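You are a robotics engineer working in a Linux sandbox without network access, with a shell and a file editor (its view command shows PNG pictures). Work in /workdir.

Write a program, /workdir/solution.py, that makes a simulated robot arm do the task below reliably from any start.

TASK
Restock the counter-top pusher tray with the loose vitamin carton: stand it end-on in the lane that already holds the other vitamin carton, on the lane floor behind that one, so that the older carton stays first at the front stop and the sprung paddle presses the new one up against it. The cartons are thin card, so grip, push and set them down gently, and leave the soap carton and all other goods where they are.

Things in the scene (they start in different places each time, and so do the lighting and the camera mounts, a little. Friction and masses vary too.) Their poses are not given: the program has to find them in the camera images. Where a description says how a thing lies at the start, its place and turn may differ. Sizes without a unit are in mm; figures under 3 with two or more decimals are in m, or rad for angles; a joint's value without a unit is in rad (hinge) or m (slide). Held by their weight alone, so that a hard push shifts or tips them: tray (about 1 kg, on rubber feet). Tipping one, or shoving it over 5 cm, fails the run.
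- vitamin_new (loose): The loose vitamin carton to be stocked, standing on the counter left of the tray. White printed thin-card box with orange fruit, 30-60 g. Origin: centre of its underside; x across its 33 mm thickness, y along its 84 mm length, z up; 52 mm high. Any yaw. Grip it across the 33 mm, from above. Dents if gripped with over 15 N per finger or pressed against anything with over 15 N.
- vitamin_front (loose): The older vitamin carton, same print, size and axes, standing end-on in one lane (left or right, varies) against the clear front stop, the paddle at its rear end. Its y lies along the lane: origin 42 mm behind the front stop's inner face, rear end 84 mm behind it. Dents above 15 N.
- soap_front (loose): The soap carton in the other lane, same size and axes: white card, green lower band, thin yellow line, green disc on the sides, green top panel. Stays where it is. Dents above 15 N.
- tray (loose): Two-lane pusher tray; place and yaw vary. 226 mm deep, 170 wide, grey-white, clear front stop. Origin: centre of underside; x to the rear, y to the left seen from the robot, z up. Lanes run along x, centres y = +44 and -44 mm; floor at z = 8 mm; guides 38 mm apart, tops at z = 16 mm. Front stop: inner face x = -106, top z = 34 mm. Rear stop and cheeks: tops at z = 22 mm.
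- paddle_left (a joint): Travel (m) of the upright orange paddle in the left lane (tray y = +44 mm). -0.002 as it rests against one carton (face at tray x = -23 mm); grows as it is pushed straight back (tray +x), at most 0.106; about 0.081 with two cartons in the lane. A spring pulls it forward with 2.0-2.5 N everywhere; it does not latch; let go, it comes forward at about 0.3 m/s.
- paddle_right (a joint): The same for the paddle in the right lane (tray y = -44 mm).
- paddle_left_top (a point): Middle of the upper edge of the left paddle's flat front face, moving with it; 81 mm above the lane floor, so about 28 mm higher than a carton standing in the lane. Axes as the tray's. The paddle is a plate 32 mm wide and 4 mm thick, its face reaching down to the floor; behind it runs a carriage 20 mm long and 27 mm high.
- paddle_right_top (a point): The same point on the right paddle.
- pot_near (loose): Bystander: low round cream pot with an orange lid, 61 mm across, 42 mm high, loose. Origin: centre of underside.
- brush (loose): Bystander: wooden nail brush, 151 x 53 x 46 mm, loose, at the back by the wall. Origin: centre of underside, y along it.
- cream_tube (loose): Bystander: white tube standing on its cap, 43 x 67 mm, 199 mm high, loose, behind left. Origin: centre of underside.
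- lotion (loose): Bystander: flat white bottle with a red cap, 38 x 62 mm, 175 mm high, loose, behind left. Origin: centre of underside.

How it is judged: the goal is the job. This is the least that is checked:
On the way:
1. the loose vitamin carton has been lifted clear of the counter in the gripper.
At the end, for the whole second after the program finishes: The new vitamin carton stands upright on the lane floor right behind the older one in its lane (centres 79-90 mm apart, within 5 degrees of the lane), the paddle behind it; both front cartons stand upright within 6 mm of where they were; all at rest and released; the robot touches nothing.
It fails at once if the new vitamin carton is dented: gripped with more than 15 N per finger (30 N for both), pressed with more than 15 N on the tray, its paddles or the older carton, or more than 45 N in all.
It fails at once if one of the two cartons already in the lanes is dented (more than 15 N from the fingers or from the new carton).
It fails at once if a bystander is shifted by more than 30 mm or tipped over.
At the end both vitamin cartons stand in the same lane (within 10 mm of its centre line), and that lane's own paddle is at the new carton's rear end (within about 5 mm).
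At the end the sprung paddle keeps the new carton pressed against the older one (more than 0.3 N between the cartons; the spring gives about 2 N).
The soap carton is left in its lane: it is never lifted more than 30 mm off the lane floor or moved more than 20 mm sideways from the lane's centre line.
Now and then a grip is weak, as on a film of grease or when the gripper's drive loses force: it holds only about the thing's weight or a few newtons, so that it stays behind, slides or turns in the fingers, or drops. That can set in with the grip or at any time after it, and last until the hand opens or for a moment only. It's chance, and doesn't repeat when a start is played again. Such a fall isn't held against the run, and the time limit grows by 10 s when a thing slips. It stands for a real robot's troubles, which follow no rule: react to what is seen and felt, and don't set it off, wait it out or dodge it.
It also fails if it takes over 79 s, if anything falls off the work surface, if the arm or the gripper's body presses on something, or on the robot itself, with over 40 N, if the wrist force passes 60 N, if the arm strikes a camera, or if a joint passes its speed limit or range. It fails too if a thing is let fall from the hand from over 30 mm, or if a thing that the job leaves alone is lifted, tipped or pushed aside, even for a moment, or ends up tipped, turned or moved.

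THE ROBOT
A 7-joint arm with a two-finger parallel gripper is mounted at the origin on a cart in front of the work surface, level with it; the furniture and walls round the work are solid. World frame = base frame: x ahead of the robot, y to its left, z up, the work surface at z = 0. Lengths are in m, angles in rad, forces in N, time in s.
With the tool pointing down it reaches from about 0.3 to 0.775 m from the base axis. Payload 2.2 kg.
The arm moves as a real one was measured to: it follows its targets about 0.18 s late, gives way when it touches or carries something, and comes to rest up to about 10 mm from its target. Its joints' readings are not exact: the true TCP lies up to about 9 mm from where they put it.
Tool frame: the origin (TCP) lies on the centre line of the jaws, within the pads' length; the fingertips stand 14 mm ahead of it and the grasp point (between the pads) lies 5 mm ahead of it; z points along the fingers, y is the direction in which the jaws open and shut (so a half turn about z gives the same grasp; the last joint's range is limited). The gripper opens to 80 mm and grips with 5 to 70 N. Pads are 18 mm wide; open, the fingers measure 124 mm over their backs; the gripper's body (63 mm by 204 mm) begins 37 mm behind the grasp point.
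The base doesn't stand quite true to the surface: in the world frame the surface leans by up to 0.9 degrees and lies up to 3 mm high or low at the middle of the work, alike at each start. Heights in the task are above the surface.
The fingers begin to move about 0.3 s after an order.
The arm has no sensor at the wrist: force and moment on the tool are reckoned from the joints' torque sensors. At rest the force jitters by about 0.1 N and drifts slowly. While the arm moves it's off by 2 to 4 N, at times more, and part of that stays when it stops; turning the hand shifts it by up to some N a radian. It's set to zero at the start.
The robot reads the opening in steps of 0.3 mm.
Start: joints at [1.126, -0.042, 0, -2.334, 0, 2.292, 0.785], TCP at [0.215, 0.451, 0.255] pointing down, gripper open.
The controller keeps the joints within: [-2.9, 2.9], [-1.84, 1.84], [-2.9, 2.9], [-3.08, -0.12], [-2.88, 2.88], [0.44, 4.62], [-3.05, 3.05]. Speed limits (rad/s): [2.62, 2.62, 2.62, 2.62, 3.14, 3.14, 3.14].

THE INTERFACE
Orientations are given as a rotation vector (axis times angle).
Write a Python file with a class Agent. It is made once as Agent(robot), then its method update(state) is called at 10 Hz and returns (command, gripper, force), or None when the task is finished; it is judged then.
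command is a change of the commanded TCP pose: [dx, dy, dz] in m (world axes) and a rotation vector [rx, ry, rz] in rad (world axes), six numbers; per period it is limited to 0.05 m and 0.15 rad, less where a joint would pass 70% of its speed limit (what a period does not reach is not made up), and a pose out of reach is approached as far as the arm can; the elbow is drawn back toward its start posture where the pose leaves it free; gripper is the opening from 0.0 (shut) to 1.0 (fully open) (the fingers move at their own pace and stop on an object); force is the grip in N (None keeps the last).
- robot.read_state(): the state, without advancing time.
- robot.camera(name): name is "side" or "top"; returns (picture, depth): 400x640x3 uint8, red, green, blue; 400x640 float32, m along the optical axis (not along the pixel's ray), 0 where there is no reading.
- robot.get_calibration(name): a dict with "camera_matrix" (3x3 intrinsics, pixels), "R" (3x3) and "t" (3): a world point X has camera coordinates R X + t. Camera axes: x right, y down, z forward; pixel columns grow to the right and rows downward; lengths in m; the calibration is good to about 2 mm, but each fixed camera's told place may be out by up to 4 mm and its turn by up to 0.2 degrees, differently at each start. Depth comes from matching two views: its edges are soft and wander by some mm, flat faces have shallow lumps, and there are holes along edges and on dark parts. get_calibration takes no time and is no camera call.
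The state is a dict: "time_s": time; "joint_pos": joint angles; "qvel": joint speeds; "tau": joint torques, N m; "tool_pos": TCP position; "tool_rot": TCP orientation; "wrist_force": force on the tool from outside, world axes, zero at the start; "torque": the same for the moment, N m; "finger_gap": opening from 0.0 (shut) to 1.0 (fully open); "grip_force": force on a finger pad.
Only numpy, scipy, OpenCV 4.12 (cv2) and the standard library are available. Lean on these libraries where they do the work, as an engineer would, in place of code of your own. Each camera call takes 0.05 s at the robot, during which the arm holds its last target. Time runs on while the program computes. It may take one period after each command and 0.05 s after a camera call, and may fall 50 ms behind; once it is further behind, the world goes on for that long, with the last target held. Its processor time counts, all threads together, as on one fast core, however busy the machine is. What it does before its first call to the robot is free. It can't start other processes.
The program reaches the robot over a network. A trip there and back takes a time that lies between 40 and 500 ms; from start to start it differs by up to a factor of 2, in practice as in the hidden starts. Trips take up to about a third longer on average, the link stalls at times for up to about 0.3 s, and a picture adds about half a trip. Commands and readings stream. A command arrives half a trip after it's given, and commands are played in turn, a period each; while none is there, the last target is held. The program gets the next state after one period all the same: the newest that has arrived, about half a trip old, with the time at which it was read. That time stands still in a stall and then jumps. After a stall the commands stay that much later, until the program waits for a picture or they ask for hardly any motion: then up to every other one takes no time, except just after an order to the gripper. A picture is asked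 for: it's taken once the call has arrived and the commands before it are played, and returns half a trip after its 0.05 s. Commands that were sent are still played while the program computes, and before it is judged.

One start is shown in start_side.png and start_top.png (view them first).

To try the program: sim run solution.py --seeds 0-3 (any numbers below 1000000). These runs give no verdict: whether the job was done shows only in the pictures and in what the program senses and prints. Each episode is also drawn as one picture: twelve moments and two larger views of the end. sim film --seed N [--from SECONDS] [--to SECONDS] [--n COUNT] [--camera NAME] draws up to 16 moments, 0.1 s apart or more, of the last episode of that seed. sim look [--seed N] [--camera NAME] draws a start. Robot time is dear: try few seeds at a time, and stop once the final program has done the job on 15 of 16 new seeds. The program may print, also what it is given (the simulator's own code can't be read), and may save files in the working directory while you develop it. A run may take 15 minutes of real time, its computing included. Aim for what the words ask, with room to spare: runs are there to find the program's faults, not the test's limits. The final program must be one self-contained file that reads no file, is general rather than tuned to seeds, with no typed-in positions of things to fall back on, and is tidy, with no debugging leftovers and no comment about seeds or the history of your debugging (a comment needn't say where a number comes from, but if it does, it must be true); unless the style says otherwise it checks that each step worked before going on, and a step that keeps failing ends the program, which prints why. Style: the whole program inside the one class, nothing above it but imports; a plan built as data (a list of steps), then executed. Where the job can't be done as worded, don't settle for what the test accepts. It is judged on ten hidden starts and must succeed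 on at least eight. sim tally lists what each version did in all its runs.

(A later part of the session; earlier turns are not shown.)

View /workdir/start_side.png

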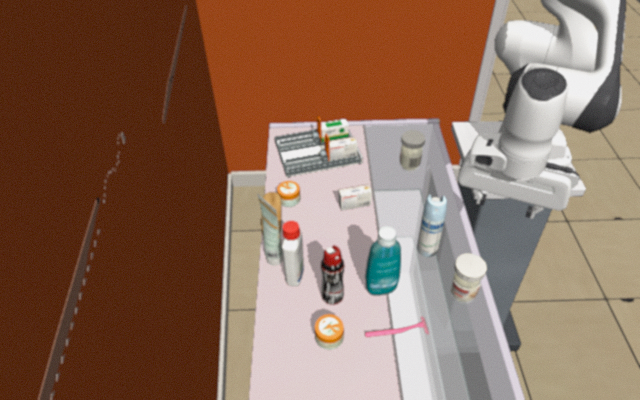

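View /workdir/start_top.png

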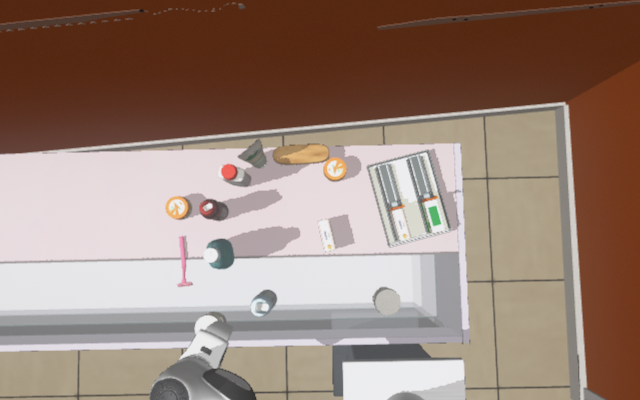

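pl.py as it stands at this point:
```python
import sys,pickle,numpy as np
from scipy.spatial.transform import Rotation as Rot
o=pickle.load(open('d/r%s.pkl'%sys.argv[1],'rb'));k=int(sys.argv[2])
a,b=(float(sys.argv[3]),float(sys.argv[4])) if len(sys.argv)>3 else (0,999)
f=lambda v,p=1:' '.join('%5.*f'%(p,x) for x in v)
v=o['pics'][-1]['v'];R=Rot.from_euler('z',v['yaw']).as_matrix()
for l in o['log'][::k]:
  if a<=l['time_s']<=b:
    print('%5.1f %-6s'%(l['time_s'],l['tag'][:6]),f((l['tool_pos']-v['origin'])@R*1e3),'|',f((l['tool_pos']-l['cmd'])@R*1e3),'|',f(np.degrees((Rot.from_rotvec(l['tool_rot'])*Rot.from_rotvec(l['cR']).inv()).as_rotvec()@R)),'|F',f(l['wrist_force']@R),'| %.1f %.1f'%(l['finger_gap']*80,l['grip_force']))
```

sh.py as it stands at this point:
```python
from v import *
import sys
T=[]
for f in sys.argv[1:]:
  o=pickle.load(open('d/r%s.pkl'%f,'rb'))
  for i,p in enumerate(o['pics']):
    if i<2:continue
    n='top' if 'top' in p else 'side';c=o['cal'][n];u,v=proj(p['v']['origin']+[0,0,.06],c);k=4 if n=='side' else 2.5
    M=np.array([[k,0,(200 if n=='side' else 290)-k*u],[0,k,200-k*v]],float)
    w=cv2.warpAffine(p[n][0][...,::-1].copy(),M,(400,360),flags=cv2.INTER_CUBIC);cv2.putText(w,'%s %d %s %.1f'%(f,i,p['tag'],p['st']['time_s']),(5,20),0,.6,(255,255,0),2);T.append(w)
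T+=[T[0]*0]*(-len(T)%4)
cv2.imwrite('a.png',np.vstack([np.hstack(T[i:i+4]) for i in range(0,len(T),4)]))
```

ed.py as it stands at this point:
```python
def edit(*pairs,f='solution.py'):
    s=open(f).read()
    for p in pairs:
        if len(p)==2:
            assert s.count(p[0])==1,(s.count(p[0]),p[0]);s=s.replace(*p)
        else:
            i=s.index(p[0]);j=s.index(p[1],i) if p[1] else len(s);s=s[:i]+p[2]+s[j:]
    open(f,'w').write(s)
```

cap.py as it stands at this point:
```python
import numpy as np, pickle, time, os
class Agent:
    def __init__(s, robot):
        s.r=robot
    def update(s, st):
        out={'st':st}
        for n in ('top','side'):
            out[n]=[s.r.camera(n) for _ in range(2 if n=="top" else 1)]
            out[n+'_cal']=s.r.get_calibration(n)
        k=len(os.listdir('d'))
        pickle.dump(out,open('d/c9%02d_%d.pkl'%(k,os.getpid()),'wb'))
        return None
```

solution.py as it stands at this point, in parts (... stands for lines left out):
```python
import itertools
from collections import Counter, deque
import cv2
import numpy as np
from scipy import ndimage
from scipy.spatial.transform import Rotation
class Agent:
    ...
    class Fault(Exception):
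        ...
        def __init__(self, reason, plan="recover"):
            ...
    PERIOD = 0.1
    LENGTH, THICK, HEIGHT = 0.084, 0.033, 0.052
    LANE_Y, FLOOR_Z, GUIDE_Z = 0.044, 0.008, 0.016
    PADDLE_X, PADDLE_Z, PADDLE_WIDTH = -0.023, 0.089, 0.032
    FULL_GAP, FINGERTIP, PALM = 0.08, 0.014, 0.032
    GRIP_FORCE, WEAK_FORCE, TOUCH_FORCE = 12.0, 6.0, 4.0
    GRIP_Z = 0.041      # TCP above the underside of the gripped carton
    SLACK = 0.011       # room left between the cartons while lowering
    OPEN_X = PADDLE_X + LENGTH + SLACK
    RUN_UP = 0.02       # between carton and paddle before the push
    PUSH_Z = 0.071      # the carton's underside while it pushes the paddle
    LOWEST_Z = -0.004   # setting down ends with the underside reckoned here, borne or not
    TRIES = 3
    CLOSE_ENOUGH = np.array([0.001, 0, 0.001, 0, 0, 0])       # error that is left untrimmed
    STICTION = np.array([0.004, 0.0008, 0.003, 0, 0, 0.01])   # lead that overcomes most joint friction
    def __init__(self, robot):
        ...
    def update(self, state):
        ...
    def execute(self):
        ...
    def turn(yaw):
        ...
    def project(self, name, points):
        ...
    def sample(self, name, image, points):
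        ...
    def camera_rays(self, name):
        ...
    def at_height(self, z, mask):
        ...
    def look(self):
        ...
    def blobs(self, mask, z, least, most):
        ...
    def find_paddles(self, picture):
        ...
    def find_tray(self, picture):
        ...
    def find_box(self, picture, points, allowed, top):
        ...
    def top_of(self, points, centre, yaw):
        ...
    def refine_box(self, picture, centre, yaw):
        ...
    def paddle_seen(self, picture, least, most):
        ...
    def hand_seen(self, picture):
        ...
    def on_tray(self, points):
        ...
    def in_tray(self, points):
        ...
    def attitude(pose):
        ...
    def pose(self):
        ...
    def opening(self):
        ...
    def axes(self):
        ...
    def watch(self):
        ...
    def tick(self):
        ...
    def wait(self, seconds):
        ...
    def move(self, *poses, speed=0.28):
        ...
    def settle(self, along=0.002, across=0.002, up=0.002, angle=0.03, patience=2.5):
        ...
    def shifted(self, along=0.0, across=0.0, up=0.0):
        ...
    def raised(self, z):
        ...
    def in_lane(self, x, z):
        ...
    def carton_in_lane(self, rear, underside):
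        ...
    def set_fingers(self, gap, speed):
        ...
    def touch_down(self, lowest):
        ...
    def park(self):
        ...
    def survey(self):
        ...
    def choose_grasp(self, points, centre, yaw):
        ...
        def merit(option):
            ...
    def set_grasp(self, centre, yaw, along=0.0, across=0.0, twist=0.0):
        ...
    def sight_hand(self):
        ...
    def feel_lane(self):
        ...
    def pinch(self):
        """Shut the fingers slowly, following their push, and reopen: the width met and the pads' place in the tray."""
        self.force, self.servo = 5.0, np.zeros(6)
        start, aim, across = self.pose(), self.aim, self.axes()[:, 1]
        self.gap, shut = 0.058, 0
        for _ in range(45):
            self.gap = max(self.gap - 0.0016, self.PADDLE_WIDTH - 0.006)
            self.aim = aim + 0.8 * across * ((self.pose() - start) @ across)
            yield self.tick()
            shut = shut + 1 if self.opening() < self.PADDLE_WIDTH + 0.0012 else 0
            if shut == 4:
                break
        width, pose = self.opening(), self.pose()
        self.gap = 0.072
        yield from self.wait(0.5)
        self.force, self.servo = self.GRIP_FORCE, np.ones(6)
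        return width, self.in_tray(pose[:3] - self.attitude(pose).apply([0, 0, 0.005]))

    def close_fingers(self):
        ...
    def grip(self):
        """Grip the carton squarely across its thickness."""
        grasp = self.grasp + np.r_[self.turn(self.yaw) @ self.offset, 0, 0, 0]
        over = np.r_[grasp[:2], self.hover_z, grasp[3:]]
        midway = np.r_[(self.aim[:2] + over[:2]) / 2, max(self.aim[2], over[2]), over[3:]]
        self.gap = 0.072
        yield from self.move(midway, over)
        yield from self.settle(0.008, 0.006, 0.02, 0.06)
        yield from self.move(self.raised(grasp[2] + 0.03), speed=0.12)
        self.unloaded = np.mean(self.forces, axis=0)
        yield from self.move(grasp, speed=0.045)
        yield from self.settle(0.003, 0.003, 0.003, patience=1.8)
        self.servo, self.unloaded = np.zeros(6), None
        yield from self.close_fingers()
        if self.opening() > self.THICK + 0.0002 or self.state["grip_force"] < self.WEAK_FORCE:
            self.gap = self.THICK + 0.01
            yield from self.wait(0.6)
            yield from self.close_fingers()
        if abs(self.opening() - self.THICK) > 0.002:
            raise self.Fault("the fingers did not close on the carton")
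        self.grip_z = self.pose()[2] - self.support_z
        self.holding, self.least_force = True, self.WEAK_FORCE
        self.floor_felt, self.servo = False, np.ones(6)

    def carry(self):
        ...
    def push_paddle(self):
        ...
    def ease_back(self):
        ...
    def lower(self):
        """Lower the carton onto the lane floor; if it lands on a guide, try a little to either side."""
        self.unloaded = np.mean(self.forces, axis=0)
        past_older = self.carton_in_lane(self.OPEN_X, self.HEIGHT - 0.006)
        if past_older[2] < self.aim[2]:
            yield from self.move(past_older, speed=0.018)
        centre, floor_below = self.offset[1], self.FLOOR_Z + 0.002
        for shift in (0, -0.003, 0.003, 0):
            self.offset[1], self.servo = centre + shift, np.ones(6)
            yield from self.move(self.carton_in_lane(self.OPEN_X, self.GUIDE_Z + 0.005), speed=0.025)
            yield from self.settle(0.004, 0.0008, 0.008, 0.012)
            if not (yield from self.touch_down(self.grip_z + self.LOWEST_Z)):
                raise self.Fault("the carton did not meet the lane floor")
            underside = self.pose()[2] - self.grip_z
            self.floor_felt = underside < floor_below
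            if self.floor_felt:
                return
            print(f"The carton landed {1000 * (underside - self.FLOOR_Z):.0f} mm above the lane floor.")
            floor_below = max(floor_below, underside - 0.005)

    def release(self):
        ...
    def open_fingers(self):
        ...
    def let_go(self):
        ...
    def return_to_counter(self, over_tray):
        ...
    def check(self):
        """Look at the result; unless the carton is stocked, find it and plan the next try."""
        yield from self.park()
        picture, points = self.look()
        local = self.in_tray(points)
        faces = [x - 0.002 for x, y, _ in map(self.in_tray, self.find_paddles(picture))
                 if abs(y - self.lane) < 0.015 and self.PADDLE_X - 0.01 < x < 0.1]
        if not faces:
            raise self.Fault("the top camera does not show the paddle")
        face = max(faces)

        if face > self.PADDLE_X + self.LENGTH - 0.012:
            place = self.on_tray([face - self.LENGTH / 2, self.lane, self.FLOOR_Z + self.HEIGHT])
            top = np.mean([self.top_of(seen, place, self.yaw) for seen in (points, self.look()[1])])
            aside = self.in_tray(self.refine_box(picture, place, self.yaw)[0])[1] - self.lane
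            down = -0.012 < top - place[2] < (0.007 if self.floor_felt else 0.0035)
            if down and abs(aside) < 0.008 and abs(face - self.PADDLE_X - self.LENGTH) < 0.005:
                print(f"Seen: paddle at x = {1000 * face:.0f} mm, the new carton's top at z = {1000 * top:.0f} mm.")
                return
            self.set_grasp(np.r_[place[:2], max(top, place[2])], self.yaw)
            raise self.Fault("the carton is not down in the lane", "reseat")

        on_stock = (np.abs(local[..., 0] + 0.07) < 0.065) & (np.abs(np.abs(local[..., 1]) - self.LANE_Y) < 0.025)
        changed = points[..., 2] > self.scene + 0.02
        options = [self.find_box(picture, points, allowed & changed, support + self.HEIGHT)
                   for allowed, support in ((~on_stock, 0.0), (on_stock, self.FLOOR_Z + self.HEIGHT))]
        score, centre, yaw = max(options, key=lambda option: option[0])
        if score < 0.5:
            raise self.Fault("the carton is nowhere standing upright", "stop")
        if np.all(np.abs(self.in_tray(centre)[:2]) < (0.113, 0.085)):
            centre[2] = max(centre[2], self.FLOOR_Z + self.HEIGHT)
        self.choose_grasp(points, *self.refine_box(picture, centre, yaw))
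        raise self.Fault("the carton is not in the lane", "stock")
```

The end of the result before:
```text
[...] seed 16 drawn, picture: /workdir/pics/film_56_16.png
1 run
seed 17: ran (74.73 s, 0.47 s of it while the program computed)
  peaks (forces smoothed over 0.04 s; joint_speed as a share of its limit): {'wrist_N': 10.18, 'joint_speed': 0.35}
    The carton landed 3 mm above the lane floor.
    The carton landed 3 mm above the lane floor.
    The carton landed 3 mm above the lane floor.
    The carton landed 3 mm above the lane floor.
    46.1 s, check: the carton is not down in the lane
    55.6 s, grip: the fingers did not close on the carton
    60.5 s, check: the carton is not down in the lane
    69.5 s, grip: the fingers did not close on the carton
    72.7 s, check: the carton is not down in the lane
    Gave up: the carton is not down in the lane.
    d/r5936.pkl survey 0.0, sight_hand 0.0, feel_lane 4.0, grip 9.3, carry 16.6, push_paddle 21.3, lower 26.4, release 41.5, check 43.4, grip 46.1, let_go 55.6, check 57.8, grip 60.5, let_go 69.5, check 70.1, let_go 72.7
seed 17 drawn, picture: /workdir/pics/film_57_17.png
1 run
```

```bash
cd /workdir; python3 pl.py 5936 3 41 58;  python3 sh.py 5936 8208
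```

View /workdir/a.png

```text
 41.2 lower   41.1  28.5  51.2 |  -1.8  -1.6   7.8 |  -0.2   0.6  -0.1 |F  -1.2   1.8   2.9 | 32.9 11.8
 41.5 releas  41.1  28.5  51.1 |  -0.3  -1.6  -1.0 |  -0.2   0.6  -0.1 |F  -1.6   1.9   3.6 | 32.9 11.8
 41.9 releas  41.2  28.5  51.2 |   4.3  -1.6  -1.0 |  -0.2   0.5  -0.1 |F  -1.9   2.0   2.9 | 32.9 11.8
 42.1 releas  40.7  28.5  51.7 |   8.4  -1.6  -0.4 |  -0.2   0.5  -0.1 |F  -1.5   2.6   0.2 | 32.9 11.8
 42.5 releas  37.0  28.6  51.6 |   7.6  -1.4  -0.5 |  -0.2   0.3  -0.1 |F  -0.3   0.8   1.3 | 32.9 11.8
 42.8 releas  32.6  28.8  51.6 |   3.2  -1.3  -0.6 |  -0.2   0.2  -0.1 |F  -0.3  -0.1  -0.4 | 32.9 11.8
 43.0 releas  30.9  28.8  51.6 |   1.6  -1.2  -0.6 |  -0.2   0.1  -0.1 |F   0.3  -0.0  -0.7 | 32.9 11.8
 43.3 releas  32.3  29.1  52.9 |   2.9  -0.9   0.7 |  -0.1  -0.3  -0.1 |F   2.9  -0.9   0.0 | 38.2 0.0
 43.6 check   33.5  29.4  55.0 |   4.1  -0.7  -6.8 |  -0.0  -0.6  -0.1 |F   2.1  -1.4   0.0 | 53.3 0.0
 44.0 check   34.1  29.6  56.4 |   4.7  -0.5 -34.3 |   0.0  -0.7  -0.1 |F   1.9  -1.3   0.2 | 55.9 0.0
 44.2 check   38.0  30.6  76.8 |   8.6   0.5 -33.2 |   0.2  -1.3  -0.1 |F   2.1   0.2  -0.5 | 55.9 0.0
 44.5 check   37.4  30.9 106.5 |   8.0   0.9 -53.5 |   0.2  -1.2  -0.1 |F   2.9  -1.3   2.0 | 55.9 0.0
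 44.9 check   34.3  30.7 129.5 |  31.1   7.9 -83.5 |   0.2  -0.6  -0.0 |F   2.9  -1.0  -1.2 | 55.9 0.0
 45.1 check   28.9  30.1 195.0 | 104.1  29.0 -27.0 |   0.3  -0.5  -0.0 |F   3.4   2.0   1.8 | 55.9 0.0
 45.5 check  -24.9  17.3 224.0 | 128.8  38.0  -7.0 |   0.0   0.7  -0.0 |F   3.4   1.2   0.4 | 55.9 0.0
 45.8 check  -103.6  -4.7 230.3 | 119.8  35.4  -8.7 |  -0.3   1.6  -0.3 |F   4.0  -0.4   0.2 | 55.9 0.0
 46.0 check  -179.7 -25.5 240.0 |  52.5  17.0   0.0 |  -0.3   1.4  -0.6 |F   2.8  -0.1   2.8 | 55.9 0.0
 47.0 grip   -232.9 -38.3 245.3 | -26.6  -3.9   5.3 |  -0.1   0.3  -0.7 |F   3.9   0.9   1.1 | 55.9 0.0
 47.1 grip   -232.9 -38.3 245.3 | -103.9 -28.4   5.3 |  -0.1   0.3  -0.7 |F   3.7   0.8   1.3 | 55.9 0.0
 47.6 grip   -180.9 -26.2 248.7 | -114.5 -36.1  40.1 |  -0.0  -1.2  -0.4 |F   1.6  -0.1   0.9 | 72.0 0.0
 47.9 grip   -119.9  -8.0 245.6 | -108.7 -35.5  84.1 |  -0.1  -1.7   0.3 |F   1.9  -0.3   2.7 | 72.0 0.0
 48.2 grip   -58.6  11.3 199.0 | -84.3 -27.7  69.0 |  -0.2  -1.0   0.7 |F   1.8  -0.6   0.8 | 72.0 0.0
 48.5 grip    -7.0  28.2 152.4 | -32.7 -10.8  22.4 |  -0.2  -0.5   0.7 |F   2.3  -0.1   2.2 | 72.0 0.0
 48.8 grip    19.0  36.5 127.6 |  -6.6  -2.6  -2.4 |  -0.2  -0.3   0.6 |F   1.9  -0.1   0.6 | 72.0 0.0
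 49.1 grip    23.6  37.6 129.9 |  -2.1  -1.5  23.4 |  -0.1  -0.7   0.5 |F   1.7   0.6   1.7 | 72.0 0.0
 49.5 grip    24.8  38.2 126.7 |  -0.8  -0.8  43.6 |  -0.1  -0.5   0.3 |F   2.6   0.1   2.8 | 72.0 0.0
 49.7 grip    23.1  38.1  99.1 |  -2.6  -0.9  24.6 |  -0.3   0.5   0.2 |F   2.1   0.8   1.5 | 72.0 0.0
 50.0 grip    24.1  38.5  80.3 |  -1.6  -0.5  18.7 |  -0.4   0.8   0.1 |F   1.6  -0.1   2.2 | 72.0 0.0
 50.3 grip    25.0  38.9  73.2 |  -0.6  -0.1  20.1 |  -0.3   0.6   0.0 |F   2.0  -0.9   0.5 | 72.0 0.0
 50.6 grip    25.1  39.0  59.4 |  -0.5  -0.0   6.4 |  -0.3   0.4   0.0 |F   3.1  -0.9   2.0 | 72.0 0.0
 50.9 grip    25.7  39.2  54.1 |   0.1   0.2   1.1 |  -0.2   0.2   0.0 |F   2.5  -0.6   0.9 | 72.0 0.0
 51.2 grip    26.5  39.4  54.6 |   0.9   0.4   1.5 |  -0.1   0.0   0.0 |F   1.8  -0.5   0.9 | 72.0 0.0
 51.5 grip    26.7  39.5  54.6 |   1.0   0.4   1.6 |  -0.1  -0.0   0.0 |F   1.6  -0.2   0.6 | 68.7 0.0
 51.9 grip    26.7  39.5  54.6 |   1.0   0.4   1.6 |  -0.1  -0.0   0.0 |F   1.5  -0.3   0.6 | 53.6 0.3
 52.1 grip    26.7  39.5  54.6 |   1.0   0.4   1.6 |  -0.1  -0.0   0.0 |F   1.3  -0.7   0.8 | 38.8 0.2
 52.5 grip    26.7  39.5  54.6 |   1.0   0.4   1.6 |  -0.1  -0.0   0.0 |F   0.6  -0.7   0.9 | 36.8 10.7
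 52.8 grip    26.7  39.5  54.6 |   1.0   0.4   1.6 |  -0.1  -0.0   0.0 |F   0.8  -0.6   1.0 | 36.8 10.7
 53.0 grip    26.7  39.5  54.6 |   1.0   0.4   1.6 |  -0.1  -0.0   0.0 |F   0.9  -0.7   1.0 | 36.8 10.7
 53.3 grip    26.7  39.5  54.6 |   1.0   0.4   1.6 |  -0.1  -0.0   0.0 |F   0.8  -0.6   1.1 | 36.8 10.7
 53.6 grip    26.7  39.5  54.6 |   1.0   0.4   1.6 |  -0.1  -0.0   0.0 |F   0.9  -0.5   1.2 | 36.8 10.7
 54.0 grip    26.7  39.6  54.6 |   1.0   0.5   1.6 |  -0.1  -0.0   0.0 |F   1.7   0.1   0.4 | 42.8 0.0
 54.2 grip    26.7  39.6  54.6 |   1.0   0.5   1.6 |  -0.1  -0.0   0.0 |F   1.7  -0.1   0.7 | 43.1 0.0
 54.5 grip    26.7  39.6  54.6 |   1.0   0.5   1.6 |  -0.1  -0.0   0.0 |F   1.7  -0.6   0.9 | 36.8 10.6
 54.9 grip    26.7  39.6  54.6 |   1.0   0.5   1.6 |  -0.1  -0.0   0.0 |F   1.7  -0.3   0.7 | 36.8 10.6
 55.1 grip    26.7  39.6  54.6 |   1.0   0.5   1.6 |  -0.1  -0.0   0.0 |F   1.7  -0.5   0.7 | 36.8 10.6
 55.5 grip    26.7  39.6  54.6 |   1.0   0.5   1.6 |  -0.1  -0.0   0.0 |F   1.6  -0.3   0.8 | 36.8 10.6
 55.8 let_go  26.7  39.6  54.6 |   1.0   0.5   2.7 |  -0.1  -0.0   0.0 |F   1.6  -0.4   0.9 | 36.8 10.6
 56.0 let_go  26.7  39.6  54.6 |   1.0   0.5   6.0 |  -0.1  -0.0   0.0 |F   1.7  -0.6   1.0 | 36.8 10.6
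 56.3 let_go  26.7  39.6  54.5 |   1.0   0.5   9.1 |  -0.1  -0.0   0.0 |F   1.1  -0.4   3.3 | 36.8 10.7
 56.6 let_go  26.7  39.6  54.4 |   1.0   0.5  12.3 |  -0.1  -0.0   0.0 |F   0.3  -0.3   4.9 | 36.8 11.0
 56.9 let_go  26.7  39.6  54.3 |   1.0   0.6  15.5 |  -0.1  -0.1   0.0 |F  -0.5  -0.6   7.0 | 36.8 11.2
 57.2 let_go  26.7  39.7  54.1 |   1.0   0.6   2.0 |  -0.1  -0.1   0.0 |F  -1.6  -0.3   9.0 | 36.8 11.4
 57.5 let_go  26.9  39.7  54.5 |   1.2   0.7   2.4 |  -0.1  -0.1   0.1 |F  -0.3  -0.9   2.4 | 36.8 10.7
 57.8 let_go  26.9  39.7  54.6 |   1.2   0.7   2.4 |  -0.1  -0.1   0.1 |F   2.3  -0.7   0.5 | 45.1 0.0
```

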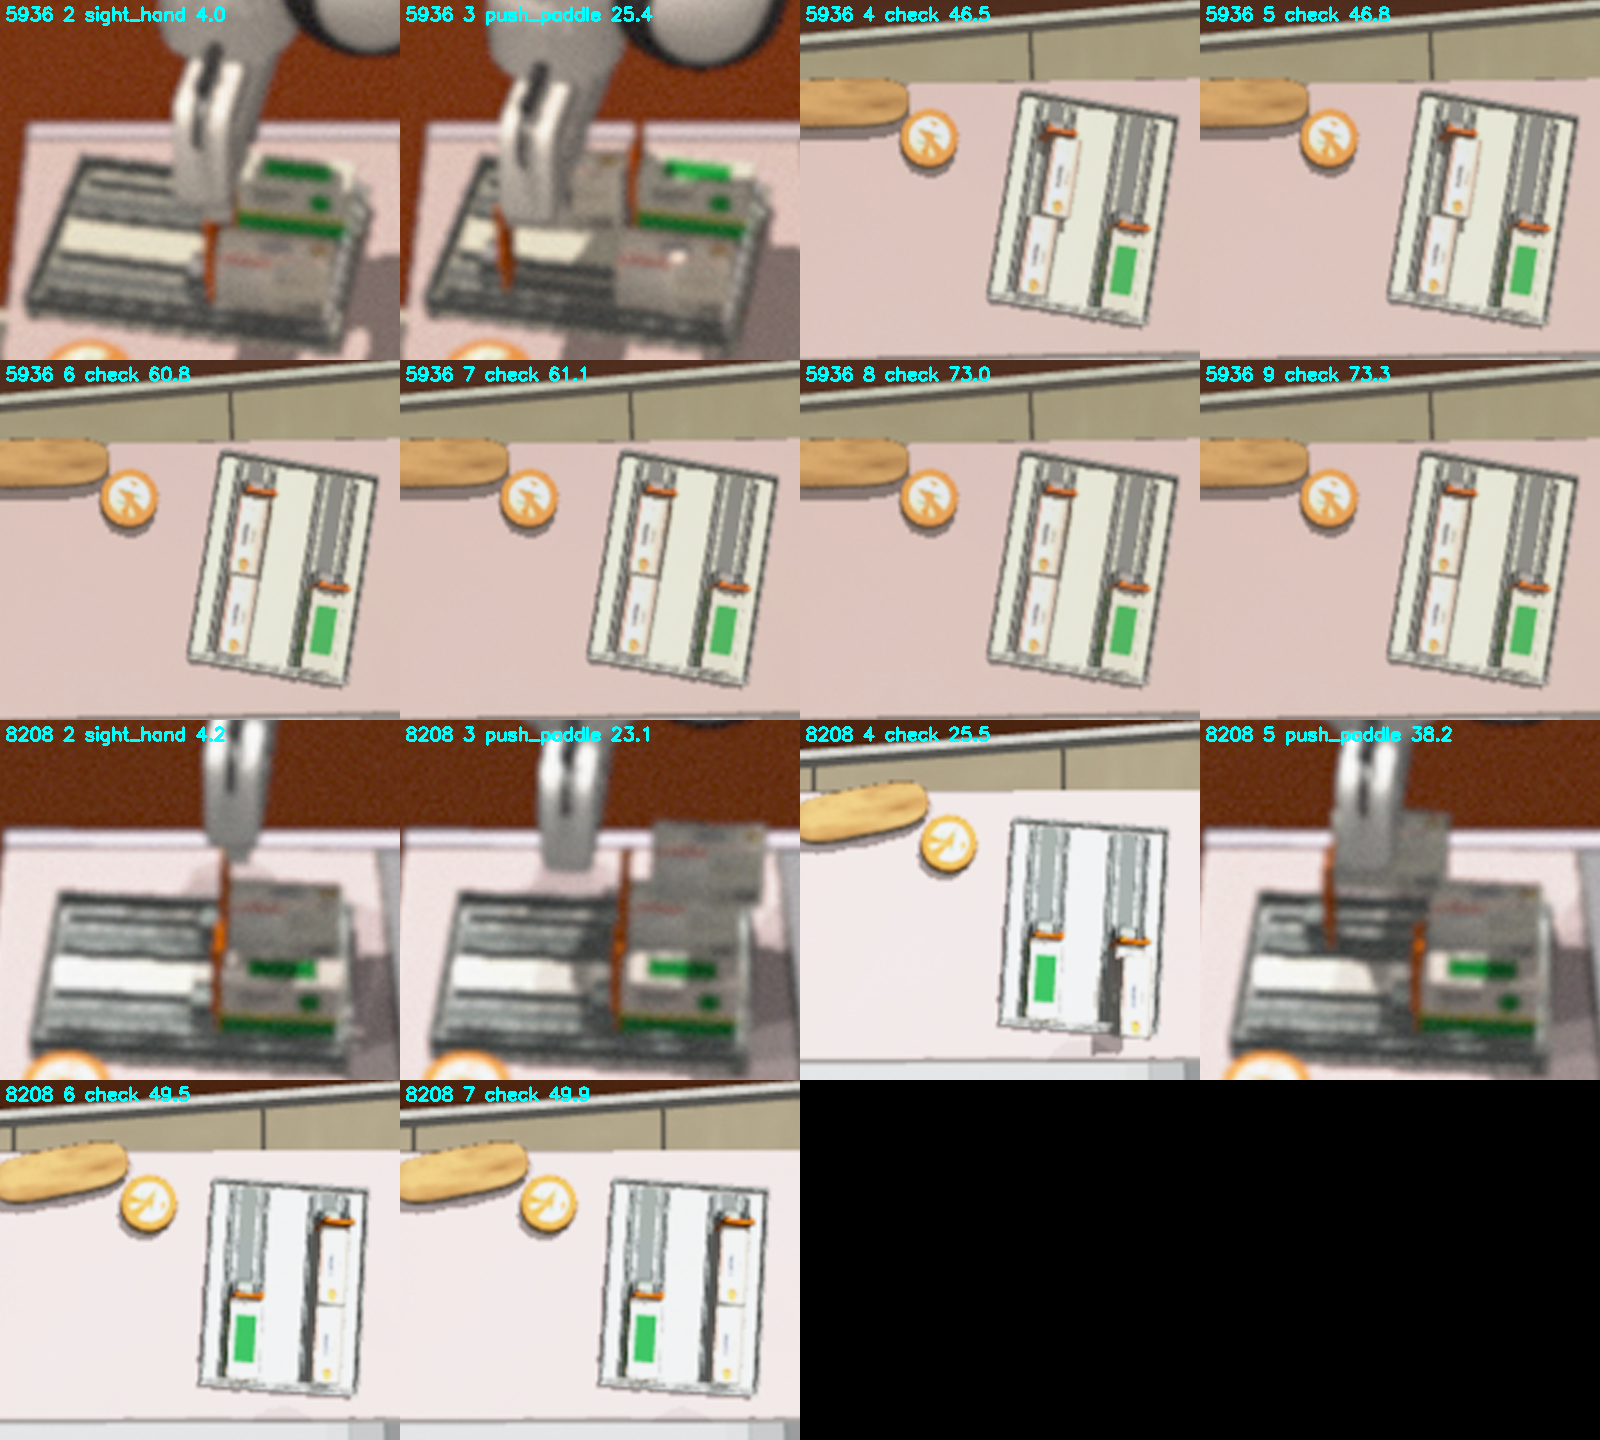

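```bash
cd /workdir; python3 - <<'E'
from ed import edit
edit(
("            self.set_grasp(np.r_[place[:2], max(top, place[2])], self.yaw)\n","            self.set_grasp(np.r_[place[:2], max(top, place[2])], self.yaw, across=aside)\n"),
("        centre, floor_below = self.offset[1], self.FLOOR_Z + 0.002\n","""
        # Heights reckoned from a pick off the counter come out some 3 mm low in the lane.
        floor_below = (self.FLOOR_Z + self.GUIDE_Z) / 2 - (0.003 if self.support_z < 0.004 else 0)
        centre = self.offset[1]
"""),
("        self.gap = 0.072\n        yield from self.move(midway, over)\n        yield from self.settle(0.008, 0.006","        self.gap, self.grip_z = 0.072, None\n        yield from self.move(midway, over)\n        yield from self.settle(0.008, 0.006"),
)
E
sh g2 17 "('push_paddle',3.0,0.3,'far')"; sim run solution.py --seeds 100-107 | grep -v -e drawn -e printed
```

```text
seed 17: ran (48.13 s, 0.45 s of it while the program computed)
  peaks (forces smoothed over 0.04 s; joint_speed as a share of its limit): {'wrist_N': 6.47, 'joint_speed': 0.35}
    The carton landed 3 mm above the lane floor.
    The carton landed 3 mm above the lane floor.
    The carton landed 3 mm above the lane floor.
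    The carton landed 3 mm above the lane floor.
    Seen: paddle at x = 58 mm, the new carton's top at z = 62 mm.
    The carton is stocked.
    d/r5936.pkl survey 0.0, sight_hand 0.0, feel_lane 4.0, grip 9.3, carry 16.7, push_paddle 21.4, lower 26.6, release 41.4, check 43.4
seed 17 drawn, picture: /workdir/pics/film_58_17.png
1 run
seed 100: ran (47.94 s, 0.82 s of it while the program computed)
  peaks (forces smoothed over 0.04 s; joint_speed as a share of its limit): {'wrist_N': 5.53, 'joint_speed': 0.33}
    14.5 s, carry: the grip went weak
    20.0 s, check: the carton is not in the lane
    Seen: paddle at x = 61 mm, the new carton's top at z = 59 mm.
    The carton is stocked.
seed 101: ran (36.86 s, 0.28 s of it while the program computed)
  peaks (forces smoothed over 0.04 s; joint_speed as a share of its limit): {'wrist_N': 6.0, 'joint_speed': 0.44}
    Seen: paddle at x = 59 mm, the new carton's top at z = 59 mm.
    The carton is stocked.
seed 102: ran (40.43 s, 0.25 s of it while the program computed)
  peaks (forces smoothed over 0.04 s; joint_speed as a share of its limit): {'wrist_N': 5.49, 'joint_speed': 0.45}
    Seen: paddle at x = 59 mm, the new carton's top at z = 57 mm.
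    The carton is stocked.
seed 103: stopped at 21.33 s: the arm or the gripper's body pressed on something with over 40 N (gripper body/arm wrist3 on lotion_c1) (21.33 s, 0.71 s of it while the program computed)
  peaks (forces smoothed over 0.04 s; joint_speed as a share of its limit): {'wrist_N': 40.13, 'joint_speed': 0.41}
    12.1 s, grip: something is in the way
    14.6 s, check: the carton is not in the lane
    20.9 s, grip: something is in the way
seed 104: ran (35.59 s, 0.28 s of it while the program computed)
  peaks (forces smoothed over 0.04 s; joint_speed as a share of its limit): {'wrist_N': 4.83, 'joint_speed': 0.35}
    Seen: paddle at x = 59 mm, the new carton's top at z = 58 mm.
    The carton is stocked.
seed 105: ran (38.98 s, 0.38 s of it while the program computed)
  peaks (forces smoothed over 0.04 s; joint_speed as a share of its limit): {'wrist_N': 5.44, 'joint_speed': 0.35}
    Seen: paddle at x = 59 mm, the new carton's top at z = 59 mm.
    The carton is stocked.
seed 106: ran (47.87 s, 0.85 s of it while the program computed)
  peaks (forces smoothed over 0.04 s; joint_speed as a share of its limit): {'wrist_N': 5.99, 'joint_speed': 0.33}
    14.5 s, carry: the grip went weak
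    20.2 s, check: the carton is not in the lane
    Seen: paddle at x = 59 mm, the new carton's top at z = 61 mm.
    The carton is stocked.
seed 107: ran (34.4 s, 0.26 s of it while the program computed)
  peaks (forces smoothed over 0.04 s; joint_speed as a share of its limit): {'wrist_N': 6.48, 'joint_speed': 0.36}
    Seen: paddle at x = 59 mm, the new carton's top at z = 60 mm.
    The carton is stocked.
8 run
```

```bash
cd /workdir; ls -t pics | head -10; python3 sh.py 5936; cp a.png b.png; rm -f d/c9*_103.pkl; ls d/c*.pkl > before.txt; sim run cap.py --seeds 103 | head -1; ls d/c*.pkl | diff - before.txt; cp $(ls -t pics/film_*_103.png | tail -1) c.png
```

View /workdir/c.png

View /workdir/b.png

```text
film_66_107.png
film_66_106.png
film_66_105.png
film_66_104.png
film_66_103.png
film_66_102.png
film_66_101.png
film_66_100.png
film_58_17.png
film_57_17.png
seed 103: ran (2.22 s)
27d26
< d/c944_2707.pkl
```

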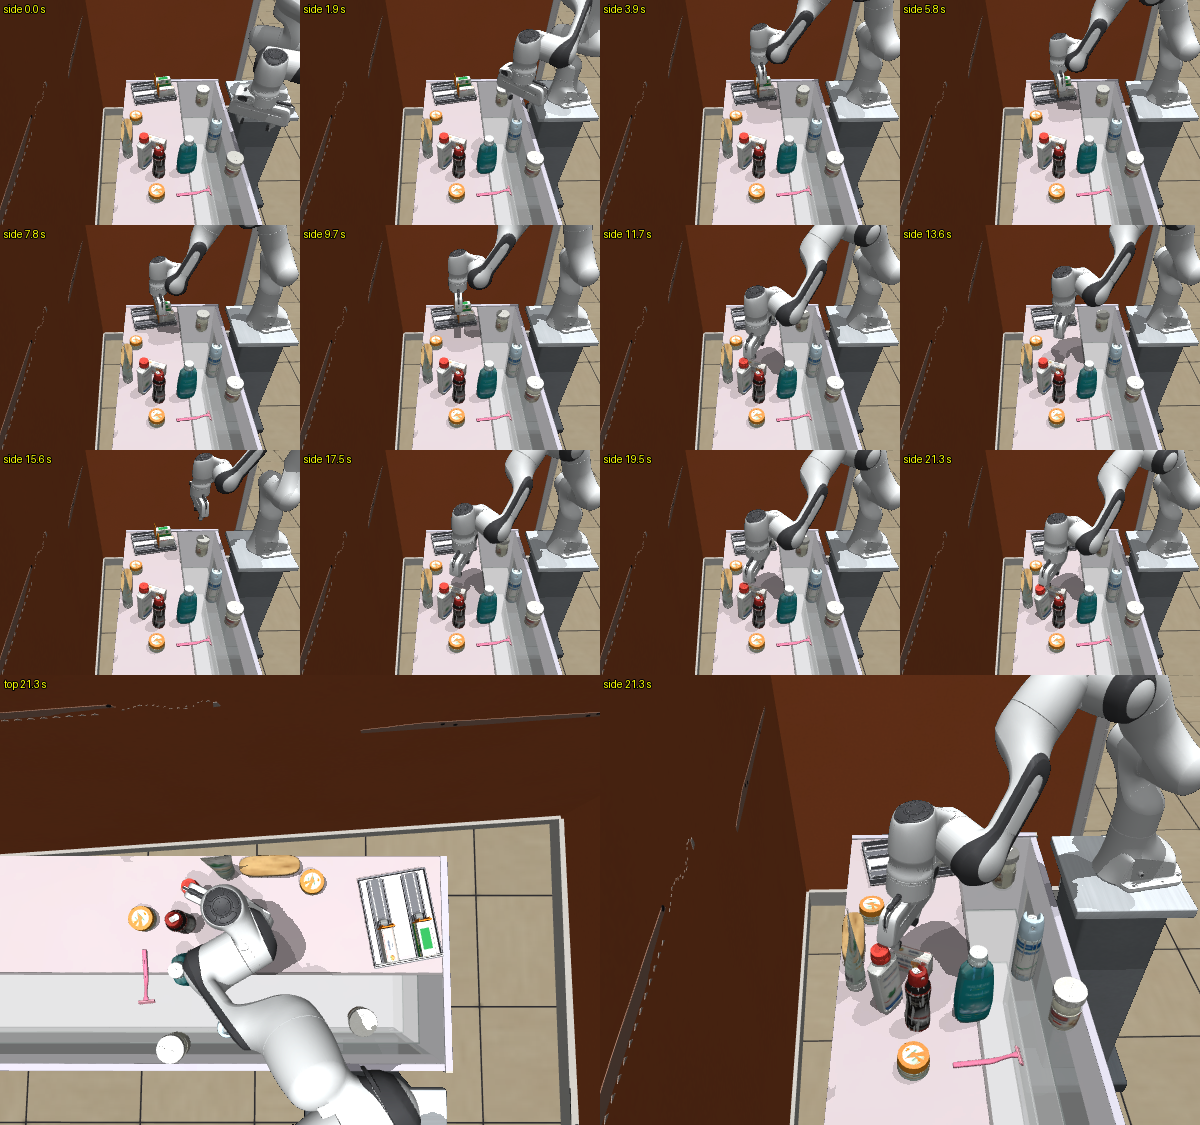

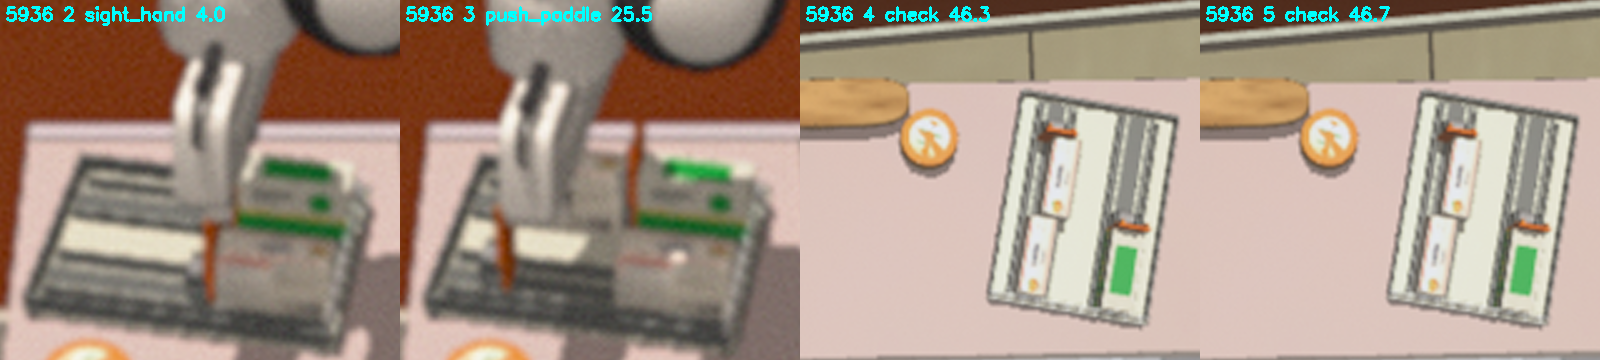

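```bash
cd /workdir; cat > t3.py <<'E'
import pickle,glob,sys,numpy as np,cv2
from solution import Agent
np.set_printoptions(precision=1,suppress=True)
def mk(f):
    o=pickle.load(open(f,'rb'))
    if 'log' in o: im={'side':o['pics'][0]['side'],'top':o['pics'][1]['top']};cal=o['cal'];st=o['log'][0]
    else: im={n:o[n][0] for n in('top','side')};cal={n:o[n+'_cal'] for n in im};st=o['st']
    class R:
        camera=lambda s,n:im[n]
        get_calibration=lambda s,n:cal[n]
        read_state=lambda s:st
    a=Agent(R());a.im=im;list(a.survey());return a,o
if __name__=='__main__':
  T=[]
  for f in ['d/c944_2707.pkl']+glob.glob('d/c3*')+glob.glob('d/c5*')+glob.glob('d/c917*'):
    a,o=mk(f);pic,P=a.look();g=a.grasp;print(f,g[:3]*1e3,np.degrees(g[5]),a.hover_z,a.overhang)
    L=(P-np.r_[g[:2],0]).reshape(-1,3)@a.turn(g[5]);m=(abs(L[:,:2])<.15).all(1)&(L[:,2]>.02);L=L[m];L=L[L[:,2].argsort()]
    im=np.zeros((450,450,3),'u1');col=cv2.applyColorMap((L[:,2]/.2*255).clip(0,255).astype('u1'),cv2.COLORMAP_TURBO).reshape(-1,3)
    for p,c in zip(L,col):cv2.circle(im,(int(225-p[1]*1500),int(225-p[0]*1500)),2,c.tolist(),-1)
    cv2.rectangle(im,(225-153,225-45),(225+153,225+45),(255,255,255))
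    X,Y=np.meshgrid(np.linspace(.15,-.15,450),np.linspace(.15,-.15,450),indexing='ij')
    uv=a.project('top',np.r_[g[:2],0]+np.dstack([X,Y,X*0+.15])@a.turn(g[5]).T).astype('f4');w=cv2.remap(a.im['top'][0],uv[...,0],uv[...,1],2)[...,::-1].copy();cv2.rectangle(w,(225-153,225-45),(225+153,225+45),(255,0,0))
    T.append(np.vstack([im,w]))
  cv2.imwrite('a.png',np.hstack(T))
E
python3 t3.py
cat > t4.py <<'E'
from t3 import *
from scipy import ndimage
for f in sorted(glob.glob('d/r[0-9]*.pkl')):
    try:a,o=mk(f)
    except Exception as e: print(f,e);continue
    for p in o['pics'][2:][-1:]:
        if 'top' not in p: continue
        a.im['top']=p['top'];pic,P=a.look();L=a.in_tray(P)
        ys=np.arange(-.035,.0351,.0005);pr=[]
        for x in(.019,-.065):
            G=np.array([[(x+u,a.lane+y,.06) for u in np.linspace(-.028,.028,20)] for y in ys]);pr.append(a.sample('top',np.log(pic[...,0]+10),a.on_tray(G)).mean(1))
        e=[ndimage.gaussian_filter1d(q,3,order=1) for q in pr];m=(ys>-.002)&(ys<.03);ed=[ys[m][q[m].argmin()]*1e3 for q in e]
        k=(abs(L[...,0]-.019)<.03)&(abs(L[...,1]-a.lane)<.04)&(L[...,2]>.048)
        print(f,a.lane,'left edges',np.array(ed),'d %.1f'%(ed[0]-ed[1]),'depth %.1f'%((L[k,1].mean()-a.lane)*1e3 if k.any() else 99))
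E
python3 t4.py
```

View /workdir/a.png

```text
d/c944_2707.pkl [555.5 349.5  41. ] -24.000000000000004 0.16974617937373457 0.042
d/c3_864.pkl [487. 332.  41.] -1.5902773407317584e-15 0.18705513917039385 0.036000000000000004
d/c5_904.pkl [597.  319.1  41. ] -96.08366236104659 0.16691055319884812 0.042
d/c917_1191.pkl [500.  348.5  41. ] -10.667324722093177 0.18710736677748882 0.042
d/r2112.pkl 0.044 left edges [15.5 15.5] d 0.0 depth 3.2
d/r2800.pkl 0.044 left edges [14. 15.] d -1.0 depth 1.3
d/r2816.pkl 0.044 left edges [17. 17.] d 0.0 depth 1.8
d/r2880.pkl 0.044 left edges [15.  13.5] d 1.5 depth 0.8
d/r4464.pkl 0.044 left edges [16.5 15.5] d 1.0 depth 4.6
d/r4624.pkl 0.044 left edges [15.5 15. ] d 0.5 depth -3.3
d/r4640.pkl 0.044 left edges [13.5 14. ] d -0.5 depth 3.6
d/r5808.pkl 0.044 left edges [12.  16.5] d -4.5 depth -2.1
d/r5936.pkl 0.044 left edges [ 3.5 14.5] d -11.0 depth -11.7
d/r6224.pkl -0.044 left edges [15.  14.5] d 0.5 depth 3.8
d/r64.pkl 0.044 left edges [14.5 14. ] d 0.5 depth 3.4
d/r7232.pkl 0.044 left edges [15. 16.] d -1.0 depth 2.5
d/r736.pkl -0.044 left edges [14.  16.5] d -2.5 depth 3.2
d/r7600.pkl -0.044 left edges [12.5 15. ] d -2.5 depth -5.1
d/r784.pkl -0.044 left edges [14.5 15.5] d -1.0 depth 1.1
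d/r8208.pkl -0.044 left edges [15.  15.5] d -0.5 depth 0.6
d/r9120.pkl 0.044 left edges [14. 16.] d -2.0 depth -1.5
```

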